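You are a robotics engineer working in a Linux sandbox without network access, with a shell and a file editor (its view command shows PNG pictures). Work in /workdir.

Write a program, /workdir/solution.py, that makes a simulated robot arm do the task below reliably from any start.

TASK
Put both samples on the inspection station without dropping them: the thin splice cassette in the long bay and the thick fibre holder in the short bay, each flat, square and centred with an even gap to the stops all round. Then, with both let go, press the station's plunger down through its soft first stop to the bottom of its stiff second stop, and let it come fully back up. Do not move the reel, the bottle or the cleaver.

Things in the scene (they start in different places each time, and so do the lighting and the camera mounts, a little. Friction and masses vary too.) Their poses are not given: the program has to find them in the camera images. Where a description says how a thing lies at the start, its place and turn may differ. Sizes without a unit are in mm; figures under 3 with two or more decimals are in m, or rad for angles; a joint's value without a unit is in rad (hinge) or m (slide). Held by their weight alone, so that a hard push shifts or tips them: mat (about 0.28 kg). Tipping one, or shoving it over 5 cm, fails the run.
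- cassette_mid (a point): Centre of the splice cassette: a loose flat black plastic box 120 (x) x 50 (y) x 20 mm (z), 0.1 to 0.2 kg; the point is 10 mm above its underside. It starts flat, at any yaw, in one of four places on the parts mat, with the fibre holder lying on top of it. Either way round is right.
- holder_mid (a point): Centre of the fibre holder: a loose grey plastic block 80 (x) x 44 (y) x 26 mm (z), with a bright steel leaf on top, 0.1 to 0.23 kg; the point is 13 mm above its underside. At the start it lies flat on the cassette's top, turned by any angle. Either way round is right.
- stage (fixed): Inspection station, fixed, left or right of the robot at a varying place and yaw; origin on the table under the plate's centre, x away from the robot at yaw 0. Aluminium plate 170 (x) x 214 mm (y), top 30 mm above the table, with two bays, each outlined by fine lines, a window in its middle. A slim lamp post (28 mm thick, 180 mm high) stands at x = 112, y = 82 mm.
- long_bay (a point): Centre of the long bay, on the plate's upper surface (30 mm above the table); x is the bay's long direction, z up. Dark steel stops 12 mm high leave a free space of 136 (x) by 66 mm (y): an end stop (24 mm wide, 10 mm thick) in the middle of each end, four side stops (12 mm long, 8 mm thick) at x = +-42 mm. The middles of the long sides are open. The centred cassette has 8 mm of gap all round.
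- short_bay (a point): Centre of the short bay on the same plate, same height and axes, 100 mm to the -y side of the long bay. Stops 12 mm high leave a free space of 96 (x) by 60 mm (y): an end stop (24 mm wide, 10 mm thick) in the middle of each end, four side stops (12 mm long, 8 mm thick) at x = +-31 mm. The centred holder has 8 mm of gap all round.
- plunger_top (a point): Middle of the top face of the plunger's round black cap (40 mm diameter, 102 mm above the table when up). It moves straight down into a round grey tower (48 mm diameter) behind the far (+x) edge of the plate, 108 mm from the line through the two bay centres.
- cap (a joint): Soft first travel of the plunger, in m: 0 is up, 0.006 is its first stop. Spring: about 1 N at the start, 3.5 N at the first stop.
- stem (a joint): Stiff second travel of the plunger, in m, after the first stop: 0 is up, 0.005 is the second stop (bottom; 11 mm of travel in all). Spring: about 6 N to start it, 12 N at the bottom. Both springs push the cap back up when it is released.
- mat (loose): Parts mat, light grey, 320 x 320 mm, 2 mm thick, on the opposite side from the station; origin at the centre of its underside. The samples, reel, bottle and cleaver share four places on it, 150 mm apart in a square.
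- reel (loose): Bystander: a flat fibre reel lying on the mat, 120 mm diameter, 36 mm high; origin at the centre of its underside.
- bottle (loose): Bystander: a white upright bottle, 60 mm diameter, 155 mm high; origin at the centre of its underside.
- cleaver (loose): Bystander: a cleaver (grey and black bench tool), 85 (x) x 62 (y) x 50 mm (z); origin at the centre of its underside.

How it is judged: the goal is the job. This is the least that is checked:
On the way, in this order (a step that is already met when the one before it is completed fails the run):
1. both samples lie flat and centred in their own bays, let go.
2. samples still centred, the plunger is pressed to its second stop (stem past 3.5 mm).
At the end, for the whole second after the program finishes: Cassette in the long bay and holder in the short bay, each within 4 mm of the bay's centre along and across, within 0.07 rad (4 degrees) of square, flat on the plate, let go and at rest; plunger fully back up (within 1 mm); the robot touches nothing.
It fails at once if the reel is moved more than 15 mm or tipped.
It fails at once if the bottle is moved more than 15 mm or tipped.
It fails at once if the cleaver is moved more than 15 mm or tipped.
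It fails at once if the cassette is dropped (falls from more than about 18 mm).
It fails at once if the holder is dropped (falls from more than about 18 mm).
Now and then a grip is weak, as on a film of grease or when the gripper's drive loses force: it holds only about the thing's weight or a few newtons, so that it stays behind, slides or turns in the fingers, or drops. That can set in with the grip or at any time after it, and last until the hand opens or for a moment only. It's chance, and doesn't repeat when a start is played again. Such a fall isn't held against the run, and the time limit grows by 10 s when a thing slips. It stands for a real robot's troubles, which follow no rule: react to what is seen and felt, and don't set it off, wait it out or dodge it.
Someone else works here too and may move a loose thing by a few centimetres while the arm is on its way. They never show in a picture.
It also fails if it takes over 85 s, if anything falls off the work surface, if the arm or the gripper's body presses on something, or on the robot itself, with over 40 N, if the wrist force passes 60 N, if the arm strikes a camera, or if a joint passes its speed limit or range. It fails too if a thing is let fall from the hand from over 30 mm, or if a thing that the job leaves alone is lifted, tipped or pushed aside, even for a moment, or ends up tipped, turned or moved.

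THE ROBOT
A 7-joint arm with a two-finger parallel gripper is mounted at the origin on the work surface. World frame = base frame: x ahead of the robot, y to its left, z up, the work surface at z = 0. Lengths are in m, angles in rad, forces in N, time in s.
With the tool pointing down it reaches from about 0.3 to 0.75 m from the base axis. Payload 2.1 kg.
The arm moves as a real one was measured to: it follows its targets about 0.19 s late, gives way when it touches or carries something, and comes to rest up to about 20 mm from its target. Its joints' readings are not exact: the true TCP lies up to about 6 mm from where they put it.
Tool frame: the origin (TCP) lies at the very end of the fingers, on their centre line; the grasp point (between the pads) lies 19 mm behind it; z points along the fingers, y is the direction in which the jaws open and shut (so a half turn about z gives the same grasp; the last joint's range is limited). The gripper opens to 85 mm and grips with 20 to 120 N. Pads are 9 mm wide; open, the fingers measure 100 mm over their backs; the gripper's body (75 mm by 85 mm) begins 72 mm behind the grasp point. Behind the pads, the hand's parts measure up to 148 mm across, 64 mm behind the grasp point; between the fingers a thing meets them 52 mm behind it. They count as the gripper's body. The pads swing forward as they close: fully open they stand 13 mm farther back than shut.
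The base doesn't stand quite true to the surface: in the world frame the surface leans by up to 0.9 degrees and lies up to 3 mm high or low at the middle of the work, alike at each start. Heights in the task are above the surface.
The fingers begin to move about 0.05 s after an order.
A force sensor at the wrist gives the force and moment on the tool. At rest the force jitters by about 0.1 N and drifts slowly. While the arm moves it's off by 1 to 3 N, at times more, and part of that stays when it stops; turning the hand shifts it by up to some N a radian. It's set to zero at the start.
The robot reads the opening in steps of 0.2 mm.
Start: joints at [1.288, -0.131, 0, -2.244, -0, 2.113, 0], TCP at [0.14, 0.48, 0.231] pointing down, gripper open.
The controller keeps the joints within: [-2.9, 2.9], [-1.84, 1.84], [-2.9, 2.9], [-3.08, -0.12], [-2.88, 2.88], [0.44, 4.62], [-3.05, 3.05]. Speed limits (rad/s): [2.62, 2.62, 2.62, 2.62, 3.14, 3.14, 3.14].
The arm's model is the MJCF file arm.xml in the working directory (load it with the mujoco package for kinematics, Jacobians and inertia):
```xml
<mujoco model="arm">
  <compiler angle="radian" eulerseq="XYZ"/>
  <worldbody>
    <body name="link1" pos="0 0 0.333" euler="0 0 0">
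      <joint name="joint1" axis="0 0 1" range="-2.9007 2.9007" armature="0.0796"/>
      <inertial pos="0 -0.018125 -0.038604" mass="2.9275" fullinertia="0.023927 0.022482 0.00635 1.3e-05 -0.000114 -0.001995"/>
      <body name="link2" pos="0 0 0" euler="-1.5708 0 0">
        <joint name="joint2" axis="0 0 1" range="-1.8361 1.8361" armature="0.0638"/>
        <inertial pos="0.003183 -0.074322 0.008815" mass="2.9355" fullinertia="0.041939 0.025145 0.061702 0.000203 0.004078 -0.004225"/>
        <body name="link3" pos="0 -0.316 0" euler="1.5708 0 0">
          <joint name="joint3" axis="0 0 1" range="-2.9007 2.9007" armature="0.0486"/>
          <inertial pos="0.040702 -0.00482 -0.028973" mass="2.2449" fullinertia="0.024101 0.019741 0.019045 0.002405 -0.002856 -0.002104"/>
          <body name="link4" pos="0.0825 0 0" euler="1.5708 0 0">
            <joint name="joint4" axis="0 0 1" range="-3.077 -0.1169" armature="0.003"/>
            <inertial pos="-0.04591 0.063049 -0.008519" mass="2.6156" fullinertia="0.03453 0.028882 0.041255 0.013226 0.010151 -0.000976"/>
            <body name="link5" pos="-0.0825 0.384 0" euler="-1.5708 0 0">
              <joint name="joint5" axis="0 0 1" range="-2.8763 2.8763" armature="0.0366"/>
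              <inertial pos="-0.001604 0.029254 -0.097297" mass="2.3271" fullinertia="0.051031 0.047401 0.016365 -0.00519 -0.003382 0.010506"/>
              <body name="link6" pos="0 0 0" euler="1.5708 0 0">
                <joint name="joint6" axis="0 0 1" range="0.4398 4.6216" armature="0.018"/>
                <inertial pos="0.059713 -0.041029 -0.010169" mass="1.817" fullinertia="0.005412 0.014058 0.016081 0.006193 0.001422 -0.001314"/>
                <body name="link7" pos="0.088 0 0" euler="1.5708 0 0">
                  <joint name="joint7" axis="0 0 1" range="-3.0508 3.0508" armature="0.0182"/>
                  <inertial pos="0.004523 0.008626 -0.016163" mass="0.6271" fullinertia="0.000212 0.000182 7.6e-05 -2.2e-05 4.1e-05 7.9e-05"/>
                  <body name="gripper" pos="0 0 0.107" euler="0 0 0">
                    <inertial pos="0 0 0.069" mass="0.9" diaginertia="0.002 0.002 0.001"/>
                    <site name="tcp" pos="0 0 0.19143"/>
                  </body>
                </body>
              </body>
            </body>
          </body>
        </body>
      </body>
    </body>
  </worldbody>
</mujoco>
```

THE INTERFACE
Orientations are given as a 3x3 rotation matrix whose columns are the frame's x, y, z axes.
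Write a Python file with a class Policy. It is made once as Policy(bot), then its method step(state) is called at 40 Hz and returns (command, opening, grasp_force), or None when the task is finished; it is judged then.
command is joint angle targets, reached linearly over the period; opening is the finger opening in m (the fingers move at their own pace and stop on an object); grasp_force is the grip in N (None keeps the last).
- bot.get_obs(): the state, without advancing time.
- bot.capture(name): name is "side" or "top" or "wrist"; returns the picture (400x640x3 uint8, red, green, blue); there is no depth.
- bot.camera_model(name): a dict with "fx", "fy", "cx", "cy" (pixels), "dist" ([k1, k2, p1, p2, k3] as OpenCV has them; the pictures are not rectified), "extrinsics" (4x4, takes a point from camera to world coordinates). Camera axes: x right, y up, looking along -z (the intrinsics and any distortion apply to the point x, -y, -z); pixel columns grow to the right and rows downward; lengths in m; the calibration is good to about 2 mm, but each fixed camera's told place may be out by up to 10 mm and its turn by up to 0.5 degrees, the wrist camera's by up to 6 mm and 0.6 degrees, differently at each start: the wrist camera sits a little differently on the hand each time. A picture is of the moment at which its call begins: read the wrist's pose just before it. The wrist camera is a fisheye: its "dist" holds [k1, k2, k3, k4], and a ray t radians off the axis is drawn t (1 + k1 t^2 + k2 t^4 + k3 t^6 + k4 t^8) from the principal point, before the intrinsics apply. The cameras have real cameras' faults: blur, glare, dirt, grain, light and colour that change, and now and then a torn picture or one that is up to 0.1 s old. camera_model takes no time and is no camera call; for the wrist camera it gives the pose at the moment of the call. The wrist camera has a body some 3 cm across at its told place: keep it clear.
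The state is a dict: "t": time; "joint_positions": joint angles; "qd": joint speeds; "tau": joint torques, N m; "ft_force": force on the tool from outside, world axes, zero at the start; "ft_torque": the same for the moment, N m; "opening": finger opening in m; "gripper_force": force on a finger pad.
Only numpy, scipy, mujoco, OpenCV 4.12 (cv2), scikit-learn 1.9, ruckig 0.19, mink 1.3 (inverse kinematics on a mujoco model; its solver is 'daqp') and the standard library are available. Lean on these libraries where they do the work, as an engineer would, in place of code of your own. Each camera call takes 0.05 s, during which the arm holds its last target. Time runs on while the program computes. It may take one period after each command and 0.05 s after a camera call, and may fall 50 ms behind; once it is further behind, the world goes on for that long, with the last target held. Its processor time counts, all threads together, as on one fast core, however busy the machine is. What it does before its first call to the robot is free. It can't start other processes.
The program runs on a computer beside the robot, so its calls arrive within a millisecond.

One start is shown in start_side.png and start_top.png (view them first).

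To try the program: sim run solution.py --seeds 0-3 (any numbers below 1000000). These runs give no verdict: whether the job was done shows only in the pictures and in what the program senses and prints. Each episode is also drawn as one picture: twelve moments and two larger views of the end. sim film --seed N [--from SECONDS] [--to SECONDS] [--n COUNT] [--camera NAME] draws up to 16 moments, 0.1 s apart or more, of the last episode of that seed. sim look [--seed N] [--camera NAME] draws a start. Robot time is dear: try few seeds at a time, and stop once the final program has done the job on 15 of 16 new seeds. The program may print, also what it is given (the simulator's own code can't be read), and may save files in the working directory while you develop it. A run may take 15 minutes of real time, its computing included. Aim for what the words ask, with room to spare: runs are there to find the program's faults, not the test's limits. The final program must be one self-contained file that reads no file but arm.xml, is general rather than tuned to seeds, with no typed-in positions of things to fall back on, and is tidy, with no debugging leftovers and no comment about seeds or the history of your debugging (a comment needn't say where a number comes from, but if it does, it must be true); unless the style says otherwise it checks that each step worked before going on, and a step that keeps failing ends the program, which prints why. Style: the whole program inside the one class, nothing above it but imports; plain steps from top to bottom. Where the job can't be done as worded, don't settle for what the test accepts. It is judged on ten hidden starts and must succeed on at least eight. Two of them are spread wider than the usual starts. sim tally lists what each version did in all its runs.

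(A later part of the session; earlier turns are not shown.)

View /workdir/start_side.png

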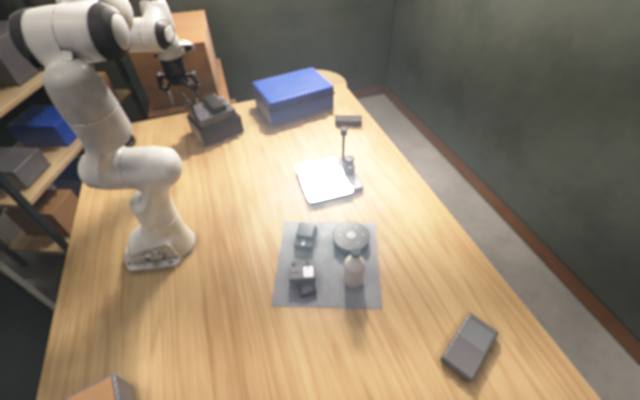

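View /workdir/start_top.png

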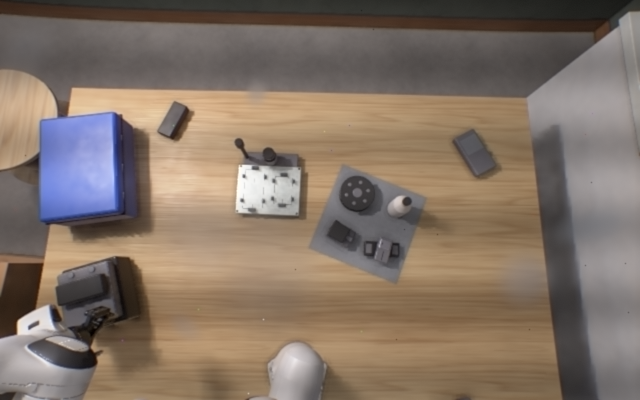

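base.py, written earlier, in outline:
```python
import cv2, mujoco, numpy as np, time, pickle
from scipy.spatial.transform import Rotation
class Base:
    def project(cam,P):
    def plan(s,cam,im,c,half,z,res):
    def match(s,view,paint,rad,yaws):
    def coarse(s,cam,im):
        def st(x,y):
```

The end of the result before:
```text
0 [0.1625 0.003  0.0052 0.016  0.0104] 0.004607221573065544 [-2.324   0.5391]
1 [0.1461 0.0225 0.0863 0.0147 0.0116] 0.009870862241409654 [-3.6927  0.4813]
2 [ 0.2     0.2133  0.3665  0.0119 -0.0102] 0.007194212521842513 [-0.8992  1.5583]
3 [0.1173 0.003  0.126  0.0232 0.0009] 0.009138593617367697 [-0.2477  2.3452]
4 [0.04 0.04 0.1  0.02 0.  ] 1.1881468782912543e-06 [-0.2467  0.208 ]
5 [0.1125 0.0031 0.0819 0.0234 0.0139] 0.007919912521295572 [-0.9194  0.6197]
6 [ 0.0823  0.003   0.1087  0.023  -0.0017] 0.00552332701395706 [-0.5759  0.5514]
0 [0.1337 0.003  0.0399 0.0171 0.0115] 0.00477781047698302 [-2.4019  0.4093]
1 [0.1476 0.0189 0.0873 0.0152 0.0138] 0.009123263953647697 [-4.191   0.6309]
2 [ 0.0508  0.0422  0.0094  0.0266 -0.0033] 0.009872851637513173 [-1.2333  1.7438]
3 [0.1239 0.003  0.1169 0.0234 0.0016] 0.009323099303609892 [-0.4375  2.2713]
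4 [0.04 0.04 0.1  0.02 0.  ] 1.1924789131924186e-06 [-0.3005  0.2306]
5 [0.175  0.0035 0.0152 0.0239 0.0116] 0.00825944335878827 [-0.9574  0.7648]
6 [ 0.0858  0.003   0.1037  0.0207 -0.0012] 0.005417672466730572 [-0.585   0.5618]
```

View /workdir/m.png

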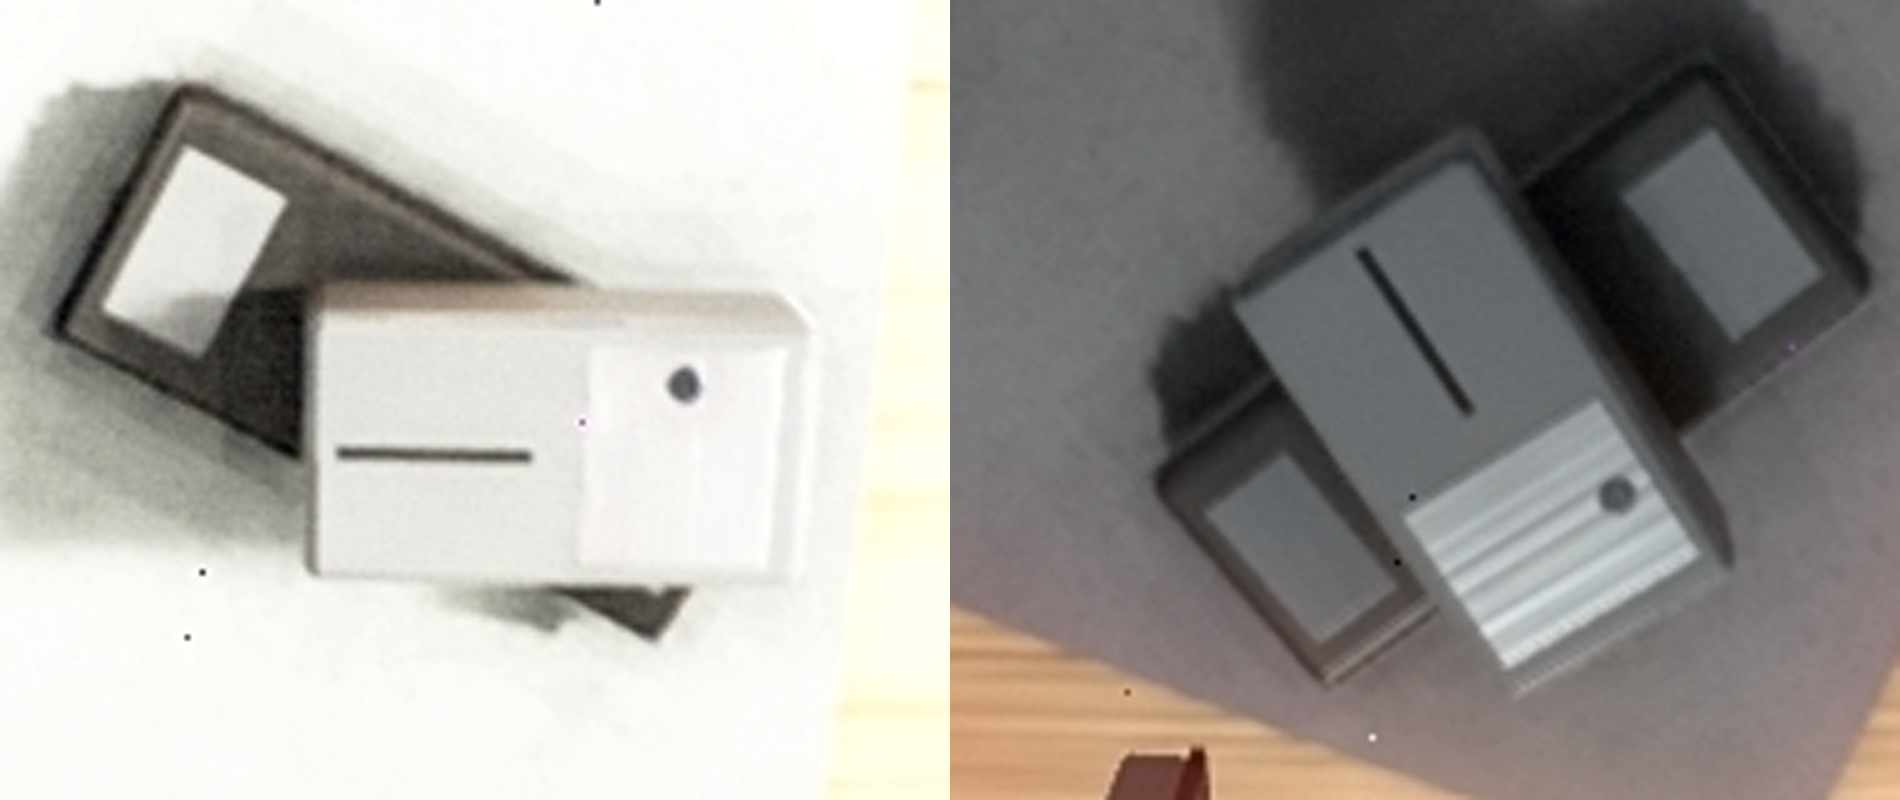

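```bash
cd /workdir; cat > t4.py <<'E'
from base import *
np.set_printoptions(precision=2,suppress=True,linewidth=200)
m=mujoco.MjModel.from_xml_path('arm.xml');d=mujoco.MjData(m)
for n in (557,545):
  log,shots,S,M=pickle.load(open(f'd/e1_{n}.pkl','rb'))
  t=np.array([l[0]['t'] for l in log]);q=np.array([l[0]['joint_positions'] for l in log]);c=np.array([l[1]+l[2] for l in log])
  tau=np.array([l[0]['tau'] for l in log]);qd=np.array([l[0]['qd'] for l in log]);qdd=np.gradient(qd,t,axis=0)
  tc=np.r_[t[1:],t[-1]+.025];G=[];Js=[];In=[]
  for a,v,w in zip(q,qd,qdd):
    d.qpos[:]=a;d.qvel[:]=v;mujoco.mj_forward(m,d);G.append(d.qfrc_bias.copy());J=np.zeros((6,7));mujoco.mj_jacBody(m,d,J[:3],J[3:],m.body('gripper').id);Js.append(J)
    r=np.zeros(7);mujoco.mj_mulM(m,d,r,w);In.append(r)
  Js=np.array(Js);y=tau-G
  for dl in(0,.0125,.025,.0375,.05,.075):
    e=np.stack([np.interp(t-dl,tc,c[:,j]) for j in range(7)],1)-q
    A=[]
    for x in(e,-qd):
        for j in range(7):A.append(x*np.eye(7)[j])
        for sl in(slice(0,3),slice(3,6)):A.append(np.einsum('nij,nik,nk->nj',Js[:,sl],Js[:,sl],x))
    for j in range(7):A.append(e*0+np.eye(7)[j])
    A=np.stack(A,-1).reshape(-1,25);p=np.linalg.lstsq(A,y.ravel(),rcond=None)[0]
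    print(dl,p,(A@p-y.ravel()).reshape(-1,7).std(0))
  f=y-np.array(In)
  for j in range(7):
    k=abs(qd[:,j])>.02
    if k.sum()>5:print(j,np.linalg.lstsq(np.c_[np.sign(qd[k,j]),qd[k,j],qd[k,j]*0+1],f[k,j],rcond=None)[0])
E
python t4.py
```

```text
0 [ 33.11  28.22  49.41  19.22 206.03  23.3    9.13 194.77   4.55   6.98   5.78   6.87   4.7   -1.39   3.2    1.53  28.41   0.99  -0.26  -0.76  -0.15   0.47   0.     0.1   -0.06] [0.28 0.32 0.22 0.36 0.11 0.2  0.26]
0.0125 [ 34.6   29.07  49.6   20.81 183.33  23.93   9.91 218.87   5.86   6.87   5.97   6.96   5.04  -1.59   3.16   1.59  30.09   1.19  -0.25  -0.67  -0.15   0.41  -0.     0.09  -0.05] [0.25 0.28 0.2  0.32 0.1  0.17 0.23]
0.025 [ 36.12  29.65  49.62  22.43 154.94  24.37  10.55 248.17   7.53   6.72   6.12   6.84   5.36  -1.82   3.06   1.62  32.04   1.42  -0.23  -0.55  -0.14   0.33  -0.     0.07  -0.05] [0.22 0.23 0.18 0.27 0.09 0.13 0.2 ]
0.0375 [ 37.34  30.09  49.57  23.86 124.62  24.64  10.9  279.76   9.3    6.46   6.24   6.52   5.59  -2.     2.9    1.57  33.62   1.63  -0.21  -0.43  -0.14   0.24  -0.     0.06  -0.04] [0.19 0.19 0.15 0.22 0.07 0.1  0.16]
0.05 [ 38.5   30.24  49.33  25.1   88.83  24.74  10.87 317.2   11.33   6.14   6.32   5.84   5.76  -2.15   2.7    1.45  35.28   1.84  -0.19  -0.29  -0.13   0.14  -0.     0.03  -0.04] [0.16 0.15 0.13 0.16 0.06 0.07 0.13]
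0.075 [ 39.82  30.49  48.63  26.12  16.25  24.85   9.61 396.79  14.91   5.22   6.48   3.51   5.7   -2.16   2.2    1.05  36.6    2.03  -0.17   0.    -0.12  -0.06  -0.01  -0.01  -0.03] [0.13 0.13 0.12 0.12 0.04 0.03 0.09]
0 [ 0.91 -0.58 -0.7 ]
1 [ 1.1   0.19 -1.83]
2 [0.38 5.44 0.44]
3 [ 0.95 -0.1   0.91]
5 [ 0.7   0.18 -0.15]
6 [ 0.53 -0.03 -0.  ]
0 [  31.45   27.24   47.88   17.83 -206.49   21.34    6.66  196.07    7.5     6.65    5.9     5.31    4.15    2.69    2.78    1.06   28.27    1.55   -0.33   -0.83   -0.19    0.41   -0.04    0.03
   -0.02] [0.35 0.36 0.27 0.38 0.1  0.2  0.25]
0.0125 [  33.58   28.1    48.1    19.57 -170.93   22.04    7.59  220.92    8.7     6.65    6.09    5.22    4.56    1.87    2.77    1.18   30.04    1.69   -0.29   -0.72   -0.18    0.36   -0.03    0.03
   -0.02] [0.31 0.31 0.25 0.33 0.09 0.17 0.22]
0.025 [  35.68   28.74   48.29   21.4  -131.71   22.69    8.56  251.25   10.06    6.59    6.26    4.95    4.98    0.98    2.73    1.28   32.11    1.84   -0.26   -0.59   -0.17    0.29   -0.03    0.02
   -0.02] [0.26 0.26 0.23 0.28 0.07 0.14 0.19]
0.0375 [ 37.27  29.3   48.49  23.05 -95.98  23.28   9.37 283.84  11.34   6.37   6.39   4.48   5.31   0.24   2.64   1.33  33.8    1.93  -0.22  -0.45  -0.16   0.21  -0.02   0.01  -0.02] [0.22 0.22 0.22 0.23 0.06 0.1  0.15]
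0.05 [ 38.6   29.65  48.69  24.52 -62.74  23.88   9.99 322.19  12.64   6.07   6.51   3.63   5.59  -0.42   2.53   1.33  35.56   2.    -0.19  -0.3   -0.15   0.13  -0.02   0.    -0.02] [0.19 0.17 0.21 0.18 0.05 0.07 0.11]
0.075 [ 39.4   30.48  49.22  25.93 -28.09  25.19  10.18 402.03  14.48   5.07   6.73   0.83   5.69  -0.89   2.21   1.13  36.86   1.94  -0.15   0.02  -0.12  -0.05  -0.01  -0.01  -0.03] [0.19 0.15 0.22 0.18 0.03 0.05 0.07]
0 [ 0.81 -0.32 -0.7 ]
1 [ 1.17  0.01 -1.86]
2 [ 0.61 -2.67  0.35]
3 [0.87 0.04 0.92]
5 [ 0.72  0.15 -0.12]
6 [ 0.55 -0.04  0.  ]
```

```bash
cd /workdir; cat > t5.py <<'E'
from base import *
from collections import deque
np.set_printoptions(precision=2,suppress=True,linewidth=200)
KQ=np.diag([40,30,50,25,35,25,10.]);DQ=np.diag([4,6,5,5,3,2,1.]);KX=np.diag([400]*3+[15.]*3);DX=np.diag([37]*3+[2.]*3)
FR=np.array([.8,1.1,.9,.9,.7,.7,.53]);B=np.array([-.7,-1.85,.4,.9,0,-.13,0])
class Arm:
    def __init__(s,q,fr,b,delay=.075):
        s.m=mujoco.MjModel.from_xml_path('arm.xml');s.m.opt.timestep=.0025;s.m.opt.gravity[:]=0;s.m.dof_frictionloss[:]=fr;s.m.dof_solimp[:,:2]=.999;s.m.dof_solref[:,0]=.005
        s.d=mujoco.MjData(s.m);s.d.qpos[:]=q;s.c=q.copy();s.buf=deque([q.copy()]*int(delay/.0025));s.b=b;mujoco.mj_forward(s.m,s.d)
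    def step(s,c):
        J=np.zeros((6,7))
        for i in range(1,11):
            s.buf.append(s.c+(c-s.c)*i/10);u=s.buf.popleft();mujoco.mj_jacBody(s.m,s.d,J[:3],J[3:],8)
            s.d.qfrc_applied[:]=(KQ+J.T@KX@J)@(u-s.d.qpos)-(DQ+J.T@DX@J)@s.d.qvel-s.b;mujoco.mj_step(s.m,s.d)
        s.c=c.copy()
if __name__=='__main__':
  from scipy.optimize import least_squares
  for n in (557,545):
    log=pickle.load(open(f'd/e1_{n}.pkl','rb'))[0]
    def f(p):
        a=Arm(log[0][0]['joint_positions'],abs(p[:7]),p[7:]);e=[]
        for l,l2 in zip(log,log[1:]):
            e.append(a.d.qpos-l[0]['joint_positions'])
            for _ in range(round((l2[0]['t']-l[0]['t'])/.025)-1):a.step(a.c)
            a.step(l[1]+l[2])
        return np.r_[np.ravel(e),.01*(p-np.r_[FR,B])]
    r=least_squares(f,np.r_[FR,B]+.001,diff_step=.03,max_nfev=5);print(r.x,r.fun[:-14].reshape(-1,7).std(0)*1e3)
E
time python t5.py
```

```bash
cd /workdir; cat > t6.py <<'E'
from base import *
b=Base();out=[]
for n in (557,545):
    log,shots,S,M=pickle.load(open(f'd/e1_{n}.pkl','rb'))
    _,T,cam,im=shots[3]
    g=np.arange(-.12,.12,.00025);X,Y=np.meshgrid(g,g,indexing='ij');a=S[3]
    P=np.stack([S[1]+np.cos(a)*X-np.sin(a)*Y,S[2]+np.sin(a)*X+np.cos(a)*Y,X*0+.03],-1)
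    out.append(cv2.normalize(cv2.remap(im,b.project(cam,P).astype('f4'),None,cv2.INTER_CUBIC),None,0,255,cv2.NORM_MINMAX)[...,::-1])
cv2.imwrite('m.png',np.hstack(out))
E
python t6.py
```

View /workdir/m.png

```text
[ 1.25  1.23  0.59  1.01  0.7   0.75  0.57 -0.56 -1.77  0.4   0.93  0.   -0.15  0.03] [2.54 2.32 2.08 2.76 0.02 1.62 4.71]
[ 1.39  1.25  0.39  1.03  0.7   0.74  0.55 -0.52 -1.68  0.36  0.87  0.02 -0.13  0.04] [3.98 2.91 3.44 2.92 0.02 1.86 4.52]

real	0m28.636s
user	0m31.477s
sys	0m0.100s
```

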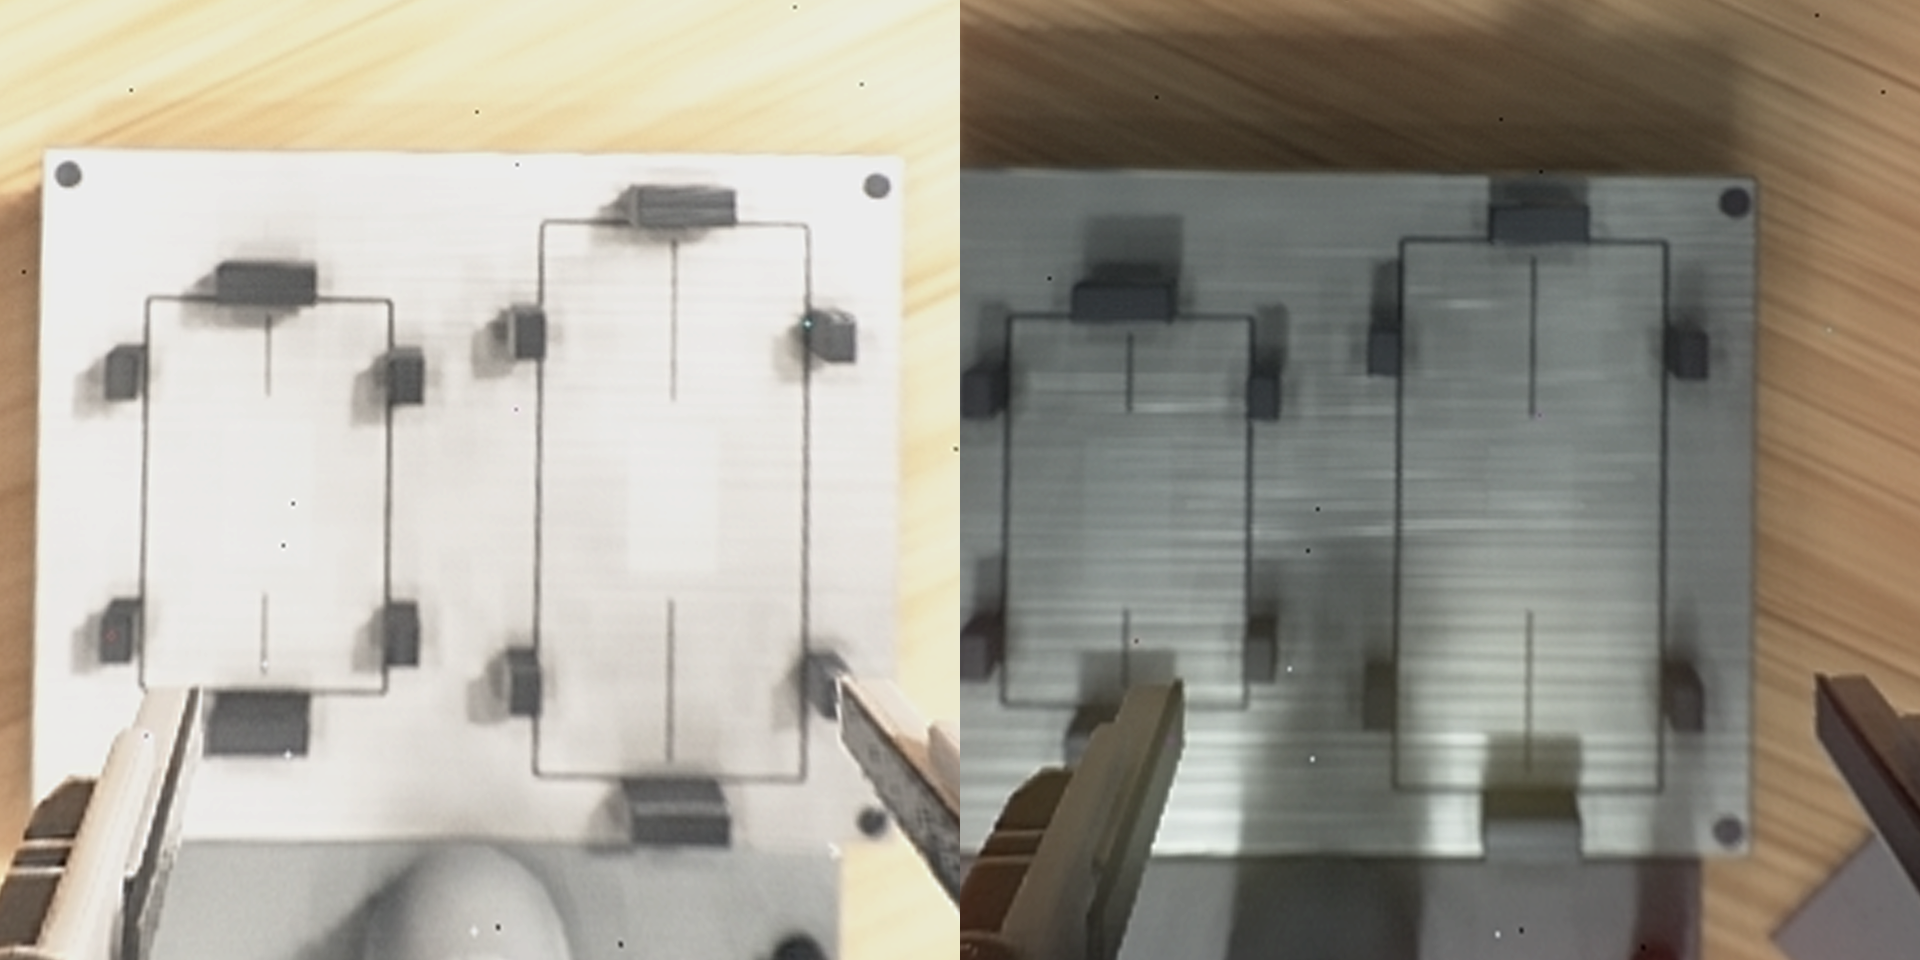

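```bash
cd /workdir; cat > vis.py <<'E'
from base import *
from scipy.optimize import least_squares
from scipy.ndimage import gaussian_filter1d
class V(Base):
    RISE,EDGE,LINE=0,1,2
    @staticmethod
    def pose(v):
        T=np.eye(4);T[:3,3]=v[:3];T[:3,:3]=cv2.Rodrigues(np.array(v[3:],float))[0];return T
    @staticmethod
    def apply(T,P): return P@T[:3,:3].T+T[:3,3]
    @staticmethod
    def seg(a,b,kind,w=1,z=0,step=4):
        a,b=np.array(a,float),np.array(b,float);L=np.linalg.norm(b-a);n=max(1,round(L/step));t=(b-a)/L
        return [[*(a+(b-a)*(i+.5)/n)/1e3,z/1e3,t[1],-t[0],kind,w] for i in range(n)]
    def rect(s,x,y,hx,hy,kind,w=1,inward=False,**k):
        c=[(x-hx,y-hy),(x+hx,y-hy),(x+hx,y+hy),(x-hx,y+hy)][::-1 if inward else 1]
        return sum((s.seg(c[i-1],c[i],kind,w,**k) for i in range(4)),[])
    def ring(s,x,y,r,kind,w=1,z=0,n=8):
        return [[(x+r*np.cos(a))/1e3,(y+r*np.sin(a))/1e3,z/1e3,np.cos(a),np.sin(a),kind,w] for a in np.arange(n)*2*np.pi/n]
    def plate(s):
        m=[]
        for y,L,W,sx in((50,68,33,42),(-50,48,30,31)):
            for p in s.rect(0,y,L,W,s.LINE):
                if abs(p[1]*1e3-y)>16 and abs(abs(p[0])*1e3-sx)>10:m.append(p)
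            m+=s.seg((25,y),(L-5,y),s.LINE)+s.seg((-25,y),(5-L,y),s.LINE)
        for x in(-79,79):
            for y in(-101,101):m+=s.ring(x,y,3.3,s.RISE)
        return np.array(m)
    def measure(s,cam,g,m,T,reach):
        P=s.apply(T,m[:,:3]);n3=m[:,3:5]@T[:3,:2].T;t3=np.cross(T[:3,2],n3)
        uv=s.project(cam,P);t=s.project(cam,P+1e-3*t3)-uv;t/=np.linalg.norm(t,axis=1,keepdims=True)
        n=t[:,::-1]*[1,-1];n*=np.sign(((s.project(cam,P+1e-3*n3)-uv)*n).sum(1))[:,None]
        d=np.arange(-reach-3,reach+3.01,.25)
        pr=np.mean([cv2.remap(g,((uv+k*t)[:,None]+d[:,None]*n[:,None]).astype('f4'),None,cv2.INTER_CUBIC,borderMode=cv2.BORDER_REPLICATE) for k in(-1.2,0,1.2)],0)
        d1=gaussian_filter1d(pr,3,order=1)*4;d2=gaussian_filter1d(d1,3,order=1)*8
        r=np.choose(m[:,5:6].astype(int),[d1,abs(d1),d2])
        pk=(r>np.roll(r,1,1))&(r>=np.roll(r,-1,1))&(abs(d)<=reach)
        sc=np.where(pk,np.sqrt(np.maximum(r,0))*np.exp(-.7*(d/reach)**2),0);i=sc.argmax(1);k=np.arange(len(m))
        st=np.maximum(r[k,i],0)*pk[k,i]*((uv>4)&(uv<[635,395])).all(1)
        return uv+d[i,None]*n,n,st**2/(st**2+4)
E
cat > t7.py <<'E'
from vis import *
np.set_printoptions(precision=2,suppress=True,linewidth=200)
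v=V();m=v.plate();out=[];CAL={}
for n in (557,545):
    log,shots,S,M=pickle.load(open(f'd/e1_{n}.pkl','rb'));obs=[]
    for name,H,cam,im in shots[:6]:
        g=im.astype('f4').mean(2)
        pv,xs,ys=v.plan(cam,np.log(g+8),S[1:3],(.18,.18),.038,.002)
        bh=np.minimum(cv2.morphologyEx(pv,cv2.MORPH_BLACKHAT,np.ones((11,11))),.3)
        def st(x,y):
            m=sum((abs(x-a)<w/2+.001)&(abs(y-b)<h/2+.001) for a,b,w,h in v.STOPS)>0
            p=(abs(x)<.082)&(abs(y)<.104)&~m
            return m/m.sum()-p/p.sum()
        c=v.match((bh,xs,ys),st,.135,S[3]+np.radians(np.arange(-4,5)))
        T=v.pose([c[1],c[2],.03,0,0,c[3]])
        for reach in(8,5,3,2):
            uv,nn,w=v.measure(cam,g,m,T,reach)
            f=lambda p:np.r_[((v.project(cam,v.apply(T@v.pose(p),m[:,:3]))-uv)*nn).sum(1)*w,p*20]
            r=least_squares(f,np.zeros(6),loss='cauchy',f_scale=reach/4,x_scale=.01);T=T@v.pose(r.x)
        print(name,T[:3,3]*1e3,Rotation.from_matrix(T[:3,:3]).as_euler('xyz',degrees=True),w.mean(),np.median(abs(r.fun)))
        obs.append((H,cam,uv,nn,w))
    X0=np.linalg.inv(H)@cam['extrinsics']
    for use in([0,1,2],[1,2,3],[0,1,2,3,4,5]):
        def f(p):
            return np.concatenate([((v.project({**cam,'extrinsics':H@X0@v.pose(p[:6])},v.apply(T@v.pose(p[6:]),m[:,:3]))-uv)*nn).sum(1)*w for H,cam,uv,nn,w in [obs[i] for i in use]]+[p[:6]/[.003,.003,.003,.005,.005,.005]])
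        r=least_squares(f,np.zeros(12),loss='soft_l1',f_scale=1,x_scale=.01);T2=T@v.pose(r.x[6:])
        print(use,X0[:3,:3]@r.x[:3]*1e3,np.degrees(r.x[3:6]),T2[:3,3]*1e3,Rotation.from_matrix(T2[:3,:3]).as_euler('xyz',degrees=True),np.median(abs(r.fun)))
    CAL[n]=(X0@v.pose(r.x[:6]),T2)
    for k in(0,1,2):
        _,H,cam,im=shots[k];cam={**cam,'extrinsics':H@CAL[n][0]}
        gg=np.arange(-.04,.04,.0002);X,Y=np.meshgrid(gg,gg,indexing='ij')
        o=cv2.normalize(cv2.remap(im,v.project(cam,v.apply(T2,np.stack([X+.108,Y,X*0+.072],-1))).astype('f4'),None,cv2.INTER_CUBIC),None,0,255,cv2.NORM_MINMAX)
        cv2.circle(o,(200,200),100,(255,0,0));out.append(o[...,::-1])
pickle.dump(CAL,open('d/cal.pkl','wb'))
cv2.imwrite('m.png',np.vstack([np.hstack(out[:3]),np.hstack(out[3:])]))
E
python t7.py
```

View /workdir/m.png

```text
st_hi [558.72 151.48  33.77] [ -0.01  -0.66 -24.89] 0.99455273 0.03451296208226183
st_a [557.39 158.47  33.93] [  0.37  -1.28 -24.79] 0.82091427 0.050412376141700924
st_b [554.61 151.81  33.9 ] [  0.14  -0.25 -24.81] 0.9893555 0.036109072497085073
st_c [558.19 154.08  34.25] [ -0.42  -0.87 -24.83] 0.96354455 0.040704470041696576
st_lo [557.66 155.63  33.8 ] [ -0.15  -0.72 -24.71] 0.8645652 0.06867960285113295
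closed [558.75 151.62  33.8 ] [ -0.12  -0.72 -24.92] 0.9949092 0.029783321177701175
[0, 1, 2] [-2.68  0.8  -0.05] [ 0.43 -0.1  -2.66] [554.72 154.73  32.82] [  0.5   -0.54 -27.4 ] 0.16083376664085777
[1, 2, 3] [-2.79  2.41 -0.06] [ 0.23 -0.45 -0.07] [554.83 155.66  33.31] [  0.28  -0.68 -24.74] 0.1748539515696396
[0, 1, 2, 3, 4, 5] [-0.35  4.52 -0.28] [ 0.76 -0.82 -1.18] [554.76 155.2   32.91] [  0.78  -0.17 -25.76] 0.18066192520241056
st_hi [ 563.16 -145.12   31.88] [-0.57 -0.21 23.17] 0.9885469 0.056227813679016636
st_a [ 562.76 -136.53   31.79] [-0.35 -0.57 23.32] 0.92520785 0.0328636272834492
st_b [ 556.73 -145.52   31.91] [-0.71 -0.21 23.24] 0.94371146 0.03185785797904454
st_c [ 563.   -143.21   32.02] [-0.56 -0.34 23.26] 0.9749912 0.052066490278056606
st_lo [ 562.71 -141.95   31.66] [-0.5  -0.4  23.34] 0.9021616 0.09068717126930304
closed [ 563.19 -145.08   31.79] [-0.41 -0.16 23.15] 0.98888195 0.025845514726544252
[0, 1, 2] [-3.84 -3.93 -0.02] [-0.04 -0.15 -2.1 ] [ 557.36 -141.06   31.79] [-0.43 -0.33 21.19] 0.152183574857569
[1, 2, 3] [-2.23 -4.07 -0.27] [ 0.19 -0.17  0.01] [ 558.09 -139.84   31.48] [-0.52 -0.19 23.32] 0.1611757221820815
[0, 1, 2, 3, 4, 5] [-4.27 -0.7  -0.19] [-0.17 -0.77 -0.88] [ 557.89 -140.43   31.92] [ 0.08 -0.44 22.57] 0.19679921310955312
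```

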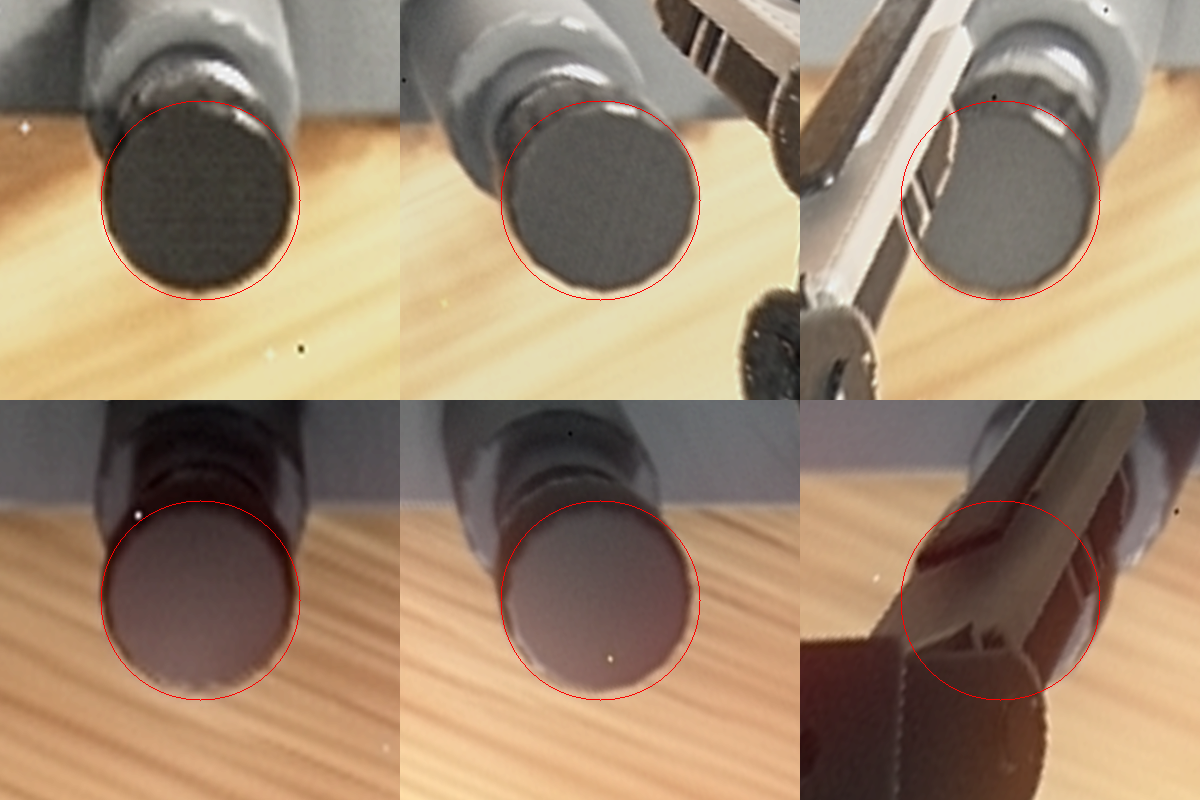

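```bash
cd /workdir; python - <<'E'
s=open('t7.py').read()
a=s.index("    for use in");b=s.index("    CAL[n]")
s=s[:a]+'''    mm=mujoco.MjModel.from_xml_path('arm.xml');d=mujoco.MjData(mm)
    def fk(q):
        d.qpos[:]=q;mujoco.mj_kinematics(mm,d);T=np.eye(4);T[:3,:3]=d.site_xmat[0].reshape(3,3);T[:3,3]=d.site_xpos[0];return T
    Q=[min(log,key=lambda l:abs(l[4]-s[1]).sum())[0]['joint_positions'] for s in shots]
    for use in([0,1,2],[1,2,3],[0,1,3],[0,1,2,3],[0,1,2,3,4,5]):
        def f(p):
            return np.concatenate([((v.project({**cam,'extrinsics':fk(Q[i]+p[12:])@X0@v.pose(p[:6])},v.apply(T@v.pose(p[6:12]),m[:,:3]))-obs[i][2])*obs[i][3]).sum(1)*obs[i][4] for i in use]+[p[:6]/[.003,.003,.003,.005,.005,.005],p[12:]/.003])
        r=least_squares(f,np.zeros(19),x_scale=.01);T2=T@v.pose(r.x[6:12]);X=X0@v.pose(r.x[:6])
        print(use,X0[:3,:3]@r.x[:3]*1e3,np.degrees(r.x[3:6]),T2[:3,3]*1e3,Rotation.from_matrix(T2[:3,:3]).as_euler('xyz',degrees=True),r.x[12:]*1e3,'%.2f'%np.median(abs(r.fun)),v.project({**cam,'extrinsics':X},np.array([[-.0045,.0427,-.013],[-.0045,-.0427,-.013]])).ravel())
    k,ends=(8,[(338,453),(532,457)]) if n==557 else (7,[(1361-950,249),(1471-950,414)])
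    c=(362,190) if n==557 else (310,205)
    px=(np.array(ends)+.5)/5-.5+[c[0]-110,c[1]-80]
    _,H,cam,im=shots[k];cam={**cam,'extrinsics':fk(Q[k]+r.x[12:])@X}
    for z,px,cx in((.049,px,-.02),(.023,(np.array([(146,226),(245,280)] if n==557 else [(1264-950,577),(1768-950,202)])+.5)/5-.5+[c[0]-110,c[1]-80],-.042 if n==557 else 0)):
        P=np.array([least_squares(lambda p:v.project(cam,np.r_[p,z])-u,H[:2,3]).x for u in px]);e=P[1]-P[0];print(np.linalg.norm(e))
        O=v.pose([*P.mean(0),z,0,0,np.arctan2(e[1],e[0])])
        Xg,Yg=np.meshgrid(np.arange(-.07,.07,.0002),np.arange(.04,-.04,-.0002))
        o=cv2.normalize(cv2.remap(im,v.project(cam,v.apply(O,np.stack([Xg-cx,Yg,Xg*0],-1))).astype('f4'),None,cv2.INTER_CUBIC),None,0,255,cv2.NORM_MINMAX)
        o[::50,::5]=o[::5,::50]=(255,0,0);out.append(o[...,::-1])
cv2.imwrite('m.png',np.vstack([np.hstack(out[:2]),np.hstack(out[2:])]))
'''
open('t8.py','w').write(s.replace("        print(name","        #print(name"))
E
python t8.py
```

View /workdir/m.png

```text
[0, 1, 2] [-2.63  2.55 -0.09] [ 0.3  -0.46 -0.34] [554.98 157.46  33.05] [  0.74  -0.43 -25.43] [ 0.    0.03 -0.53  0.01  8.77  1.77  1.06] 0.19 [264.31 274.49 460.12 270.6 ]
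[1, 2, 3] [-2.66  2.32 -0.32] [ 0.27 -0.43 -0.12] [555.18 155.55  33.73] [  0.27  -0.73 -24.82] [-0.   -0.59 -0.33  0.17  0.14  0.03 -0.2 ] 0.19 [263.74 273.93 459.38 270.84]
[0, 1, 3] [-2.53  2.71 -0.04] [ 0.35 -0.48 -0.33] [554.91 157.19  33.08] [  0.55  -0.46 -25.35] [-0.    0.16 -0.24  0.08  7.32  1.86  0.96] 0.18 [264.47 274.71 460.34 270.8 ]
[0, 1, 2, 3] [-2.56  2.82 -0.34] [ 0.3  -0.52 -0.32] [555.02 157.18  33.66] [  0.64  -0.49 -25.38] [ 0.   -0.41 -0.67  0.12  8.    1.14  0.8 ] 0.18 [264.52 274.13 460.06 270.28]
[0, 1, 2, 3, 4, 5] [-2.53  2.33 -0.67] [ 0.3  -0.44 -0.3 ] [554.36 156.78  33.94] [  0.66  -0.33 -25.46] [-0.   -0.66 -1.6  -0.18  9.31 -0.22  0.85] 0.19 [264.04 273.65 459.39 269.98]
0.02999386599913351
0.018412475080017417
[0, 1, 2] [-2.36 -3.24 -0.07] [ 0.18 -0.3  -0.19] [ 558.19 -138.54   31.27] [-0.19 -0.4  22.72] [-0.   -0.14 -0.73  0.65  8.4  -1.29  0.91] 0.17 [251.78 272.8  448.87 270.21]
[1, 2, 3] [-2.14 -4.03 -0.37] [ 0.22 -0.18  0.03] [ 557.99 -139.83   31.3 ] [-0.51 -0.14 23.33] [ 0.   -0.   -0.06 -0.06  0.08 -0.22 -0.11] 0.19 [250.66 272.   447.71 270.29]
[0, 1, 3] [-3.48 -2.7   0.05] [-0.   -0.4  -0.19] [ 558.07 -138.96   31.06] [ 0.13 -0.33 22.88] [-0.   -0.1  -0.47  0.35  6.48 -1.15  0.71] 0.20 [252.43 273.96 449.04 271.26]
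[0, 1, 2, 3] [-2.36 -3.56 -0.35] [ 0.18 -0.26 -0.16] [ 558.22 -138.5    31.47] [-0.14 -0.35 22.74] [ 0.   -0.15 -0.78  0.57  8.59 -1.22  0.85] 0.20 [251.43 272.47 448.31 270.04]
[0, 1, 2, 3, 4, 5] [-2.24 -3.79 -0.5 ] [ 0.2  -0.22 -0.05] [ 557.66 -138.47   31.28] [ 0.01 -0.28 22.81] [-0.   -0.1  -1.48  0.26  9.67 -2.11  0.26] 0.20 [251.09 272.04 447.92 270.03]
0.030667869132207
0.10674121203895015
```

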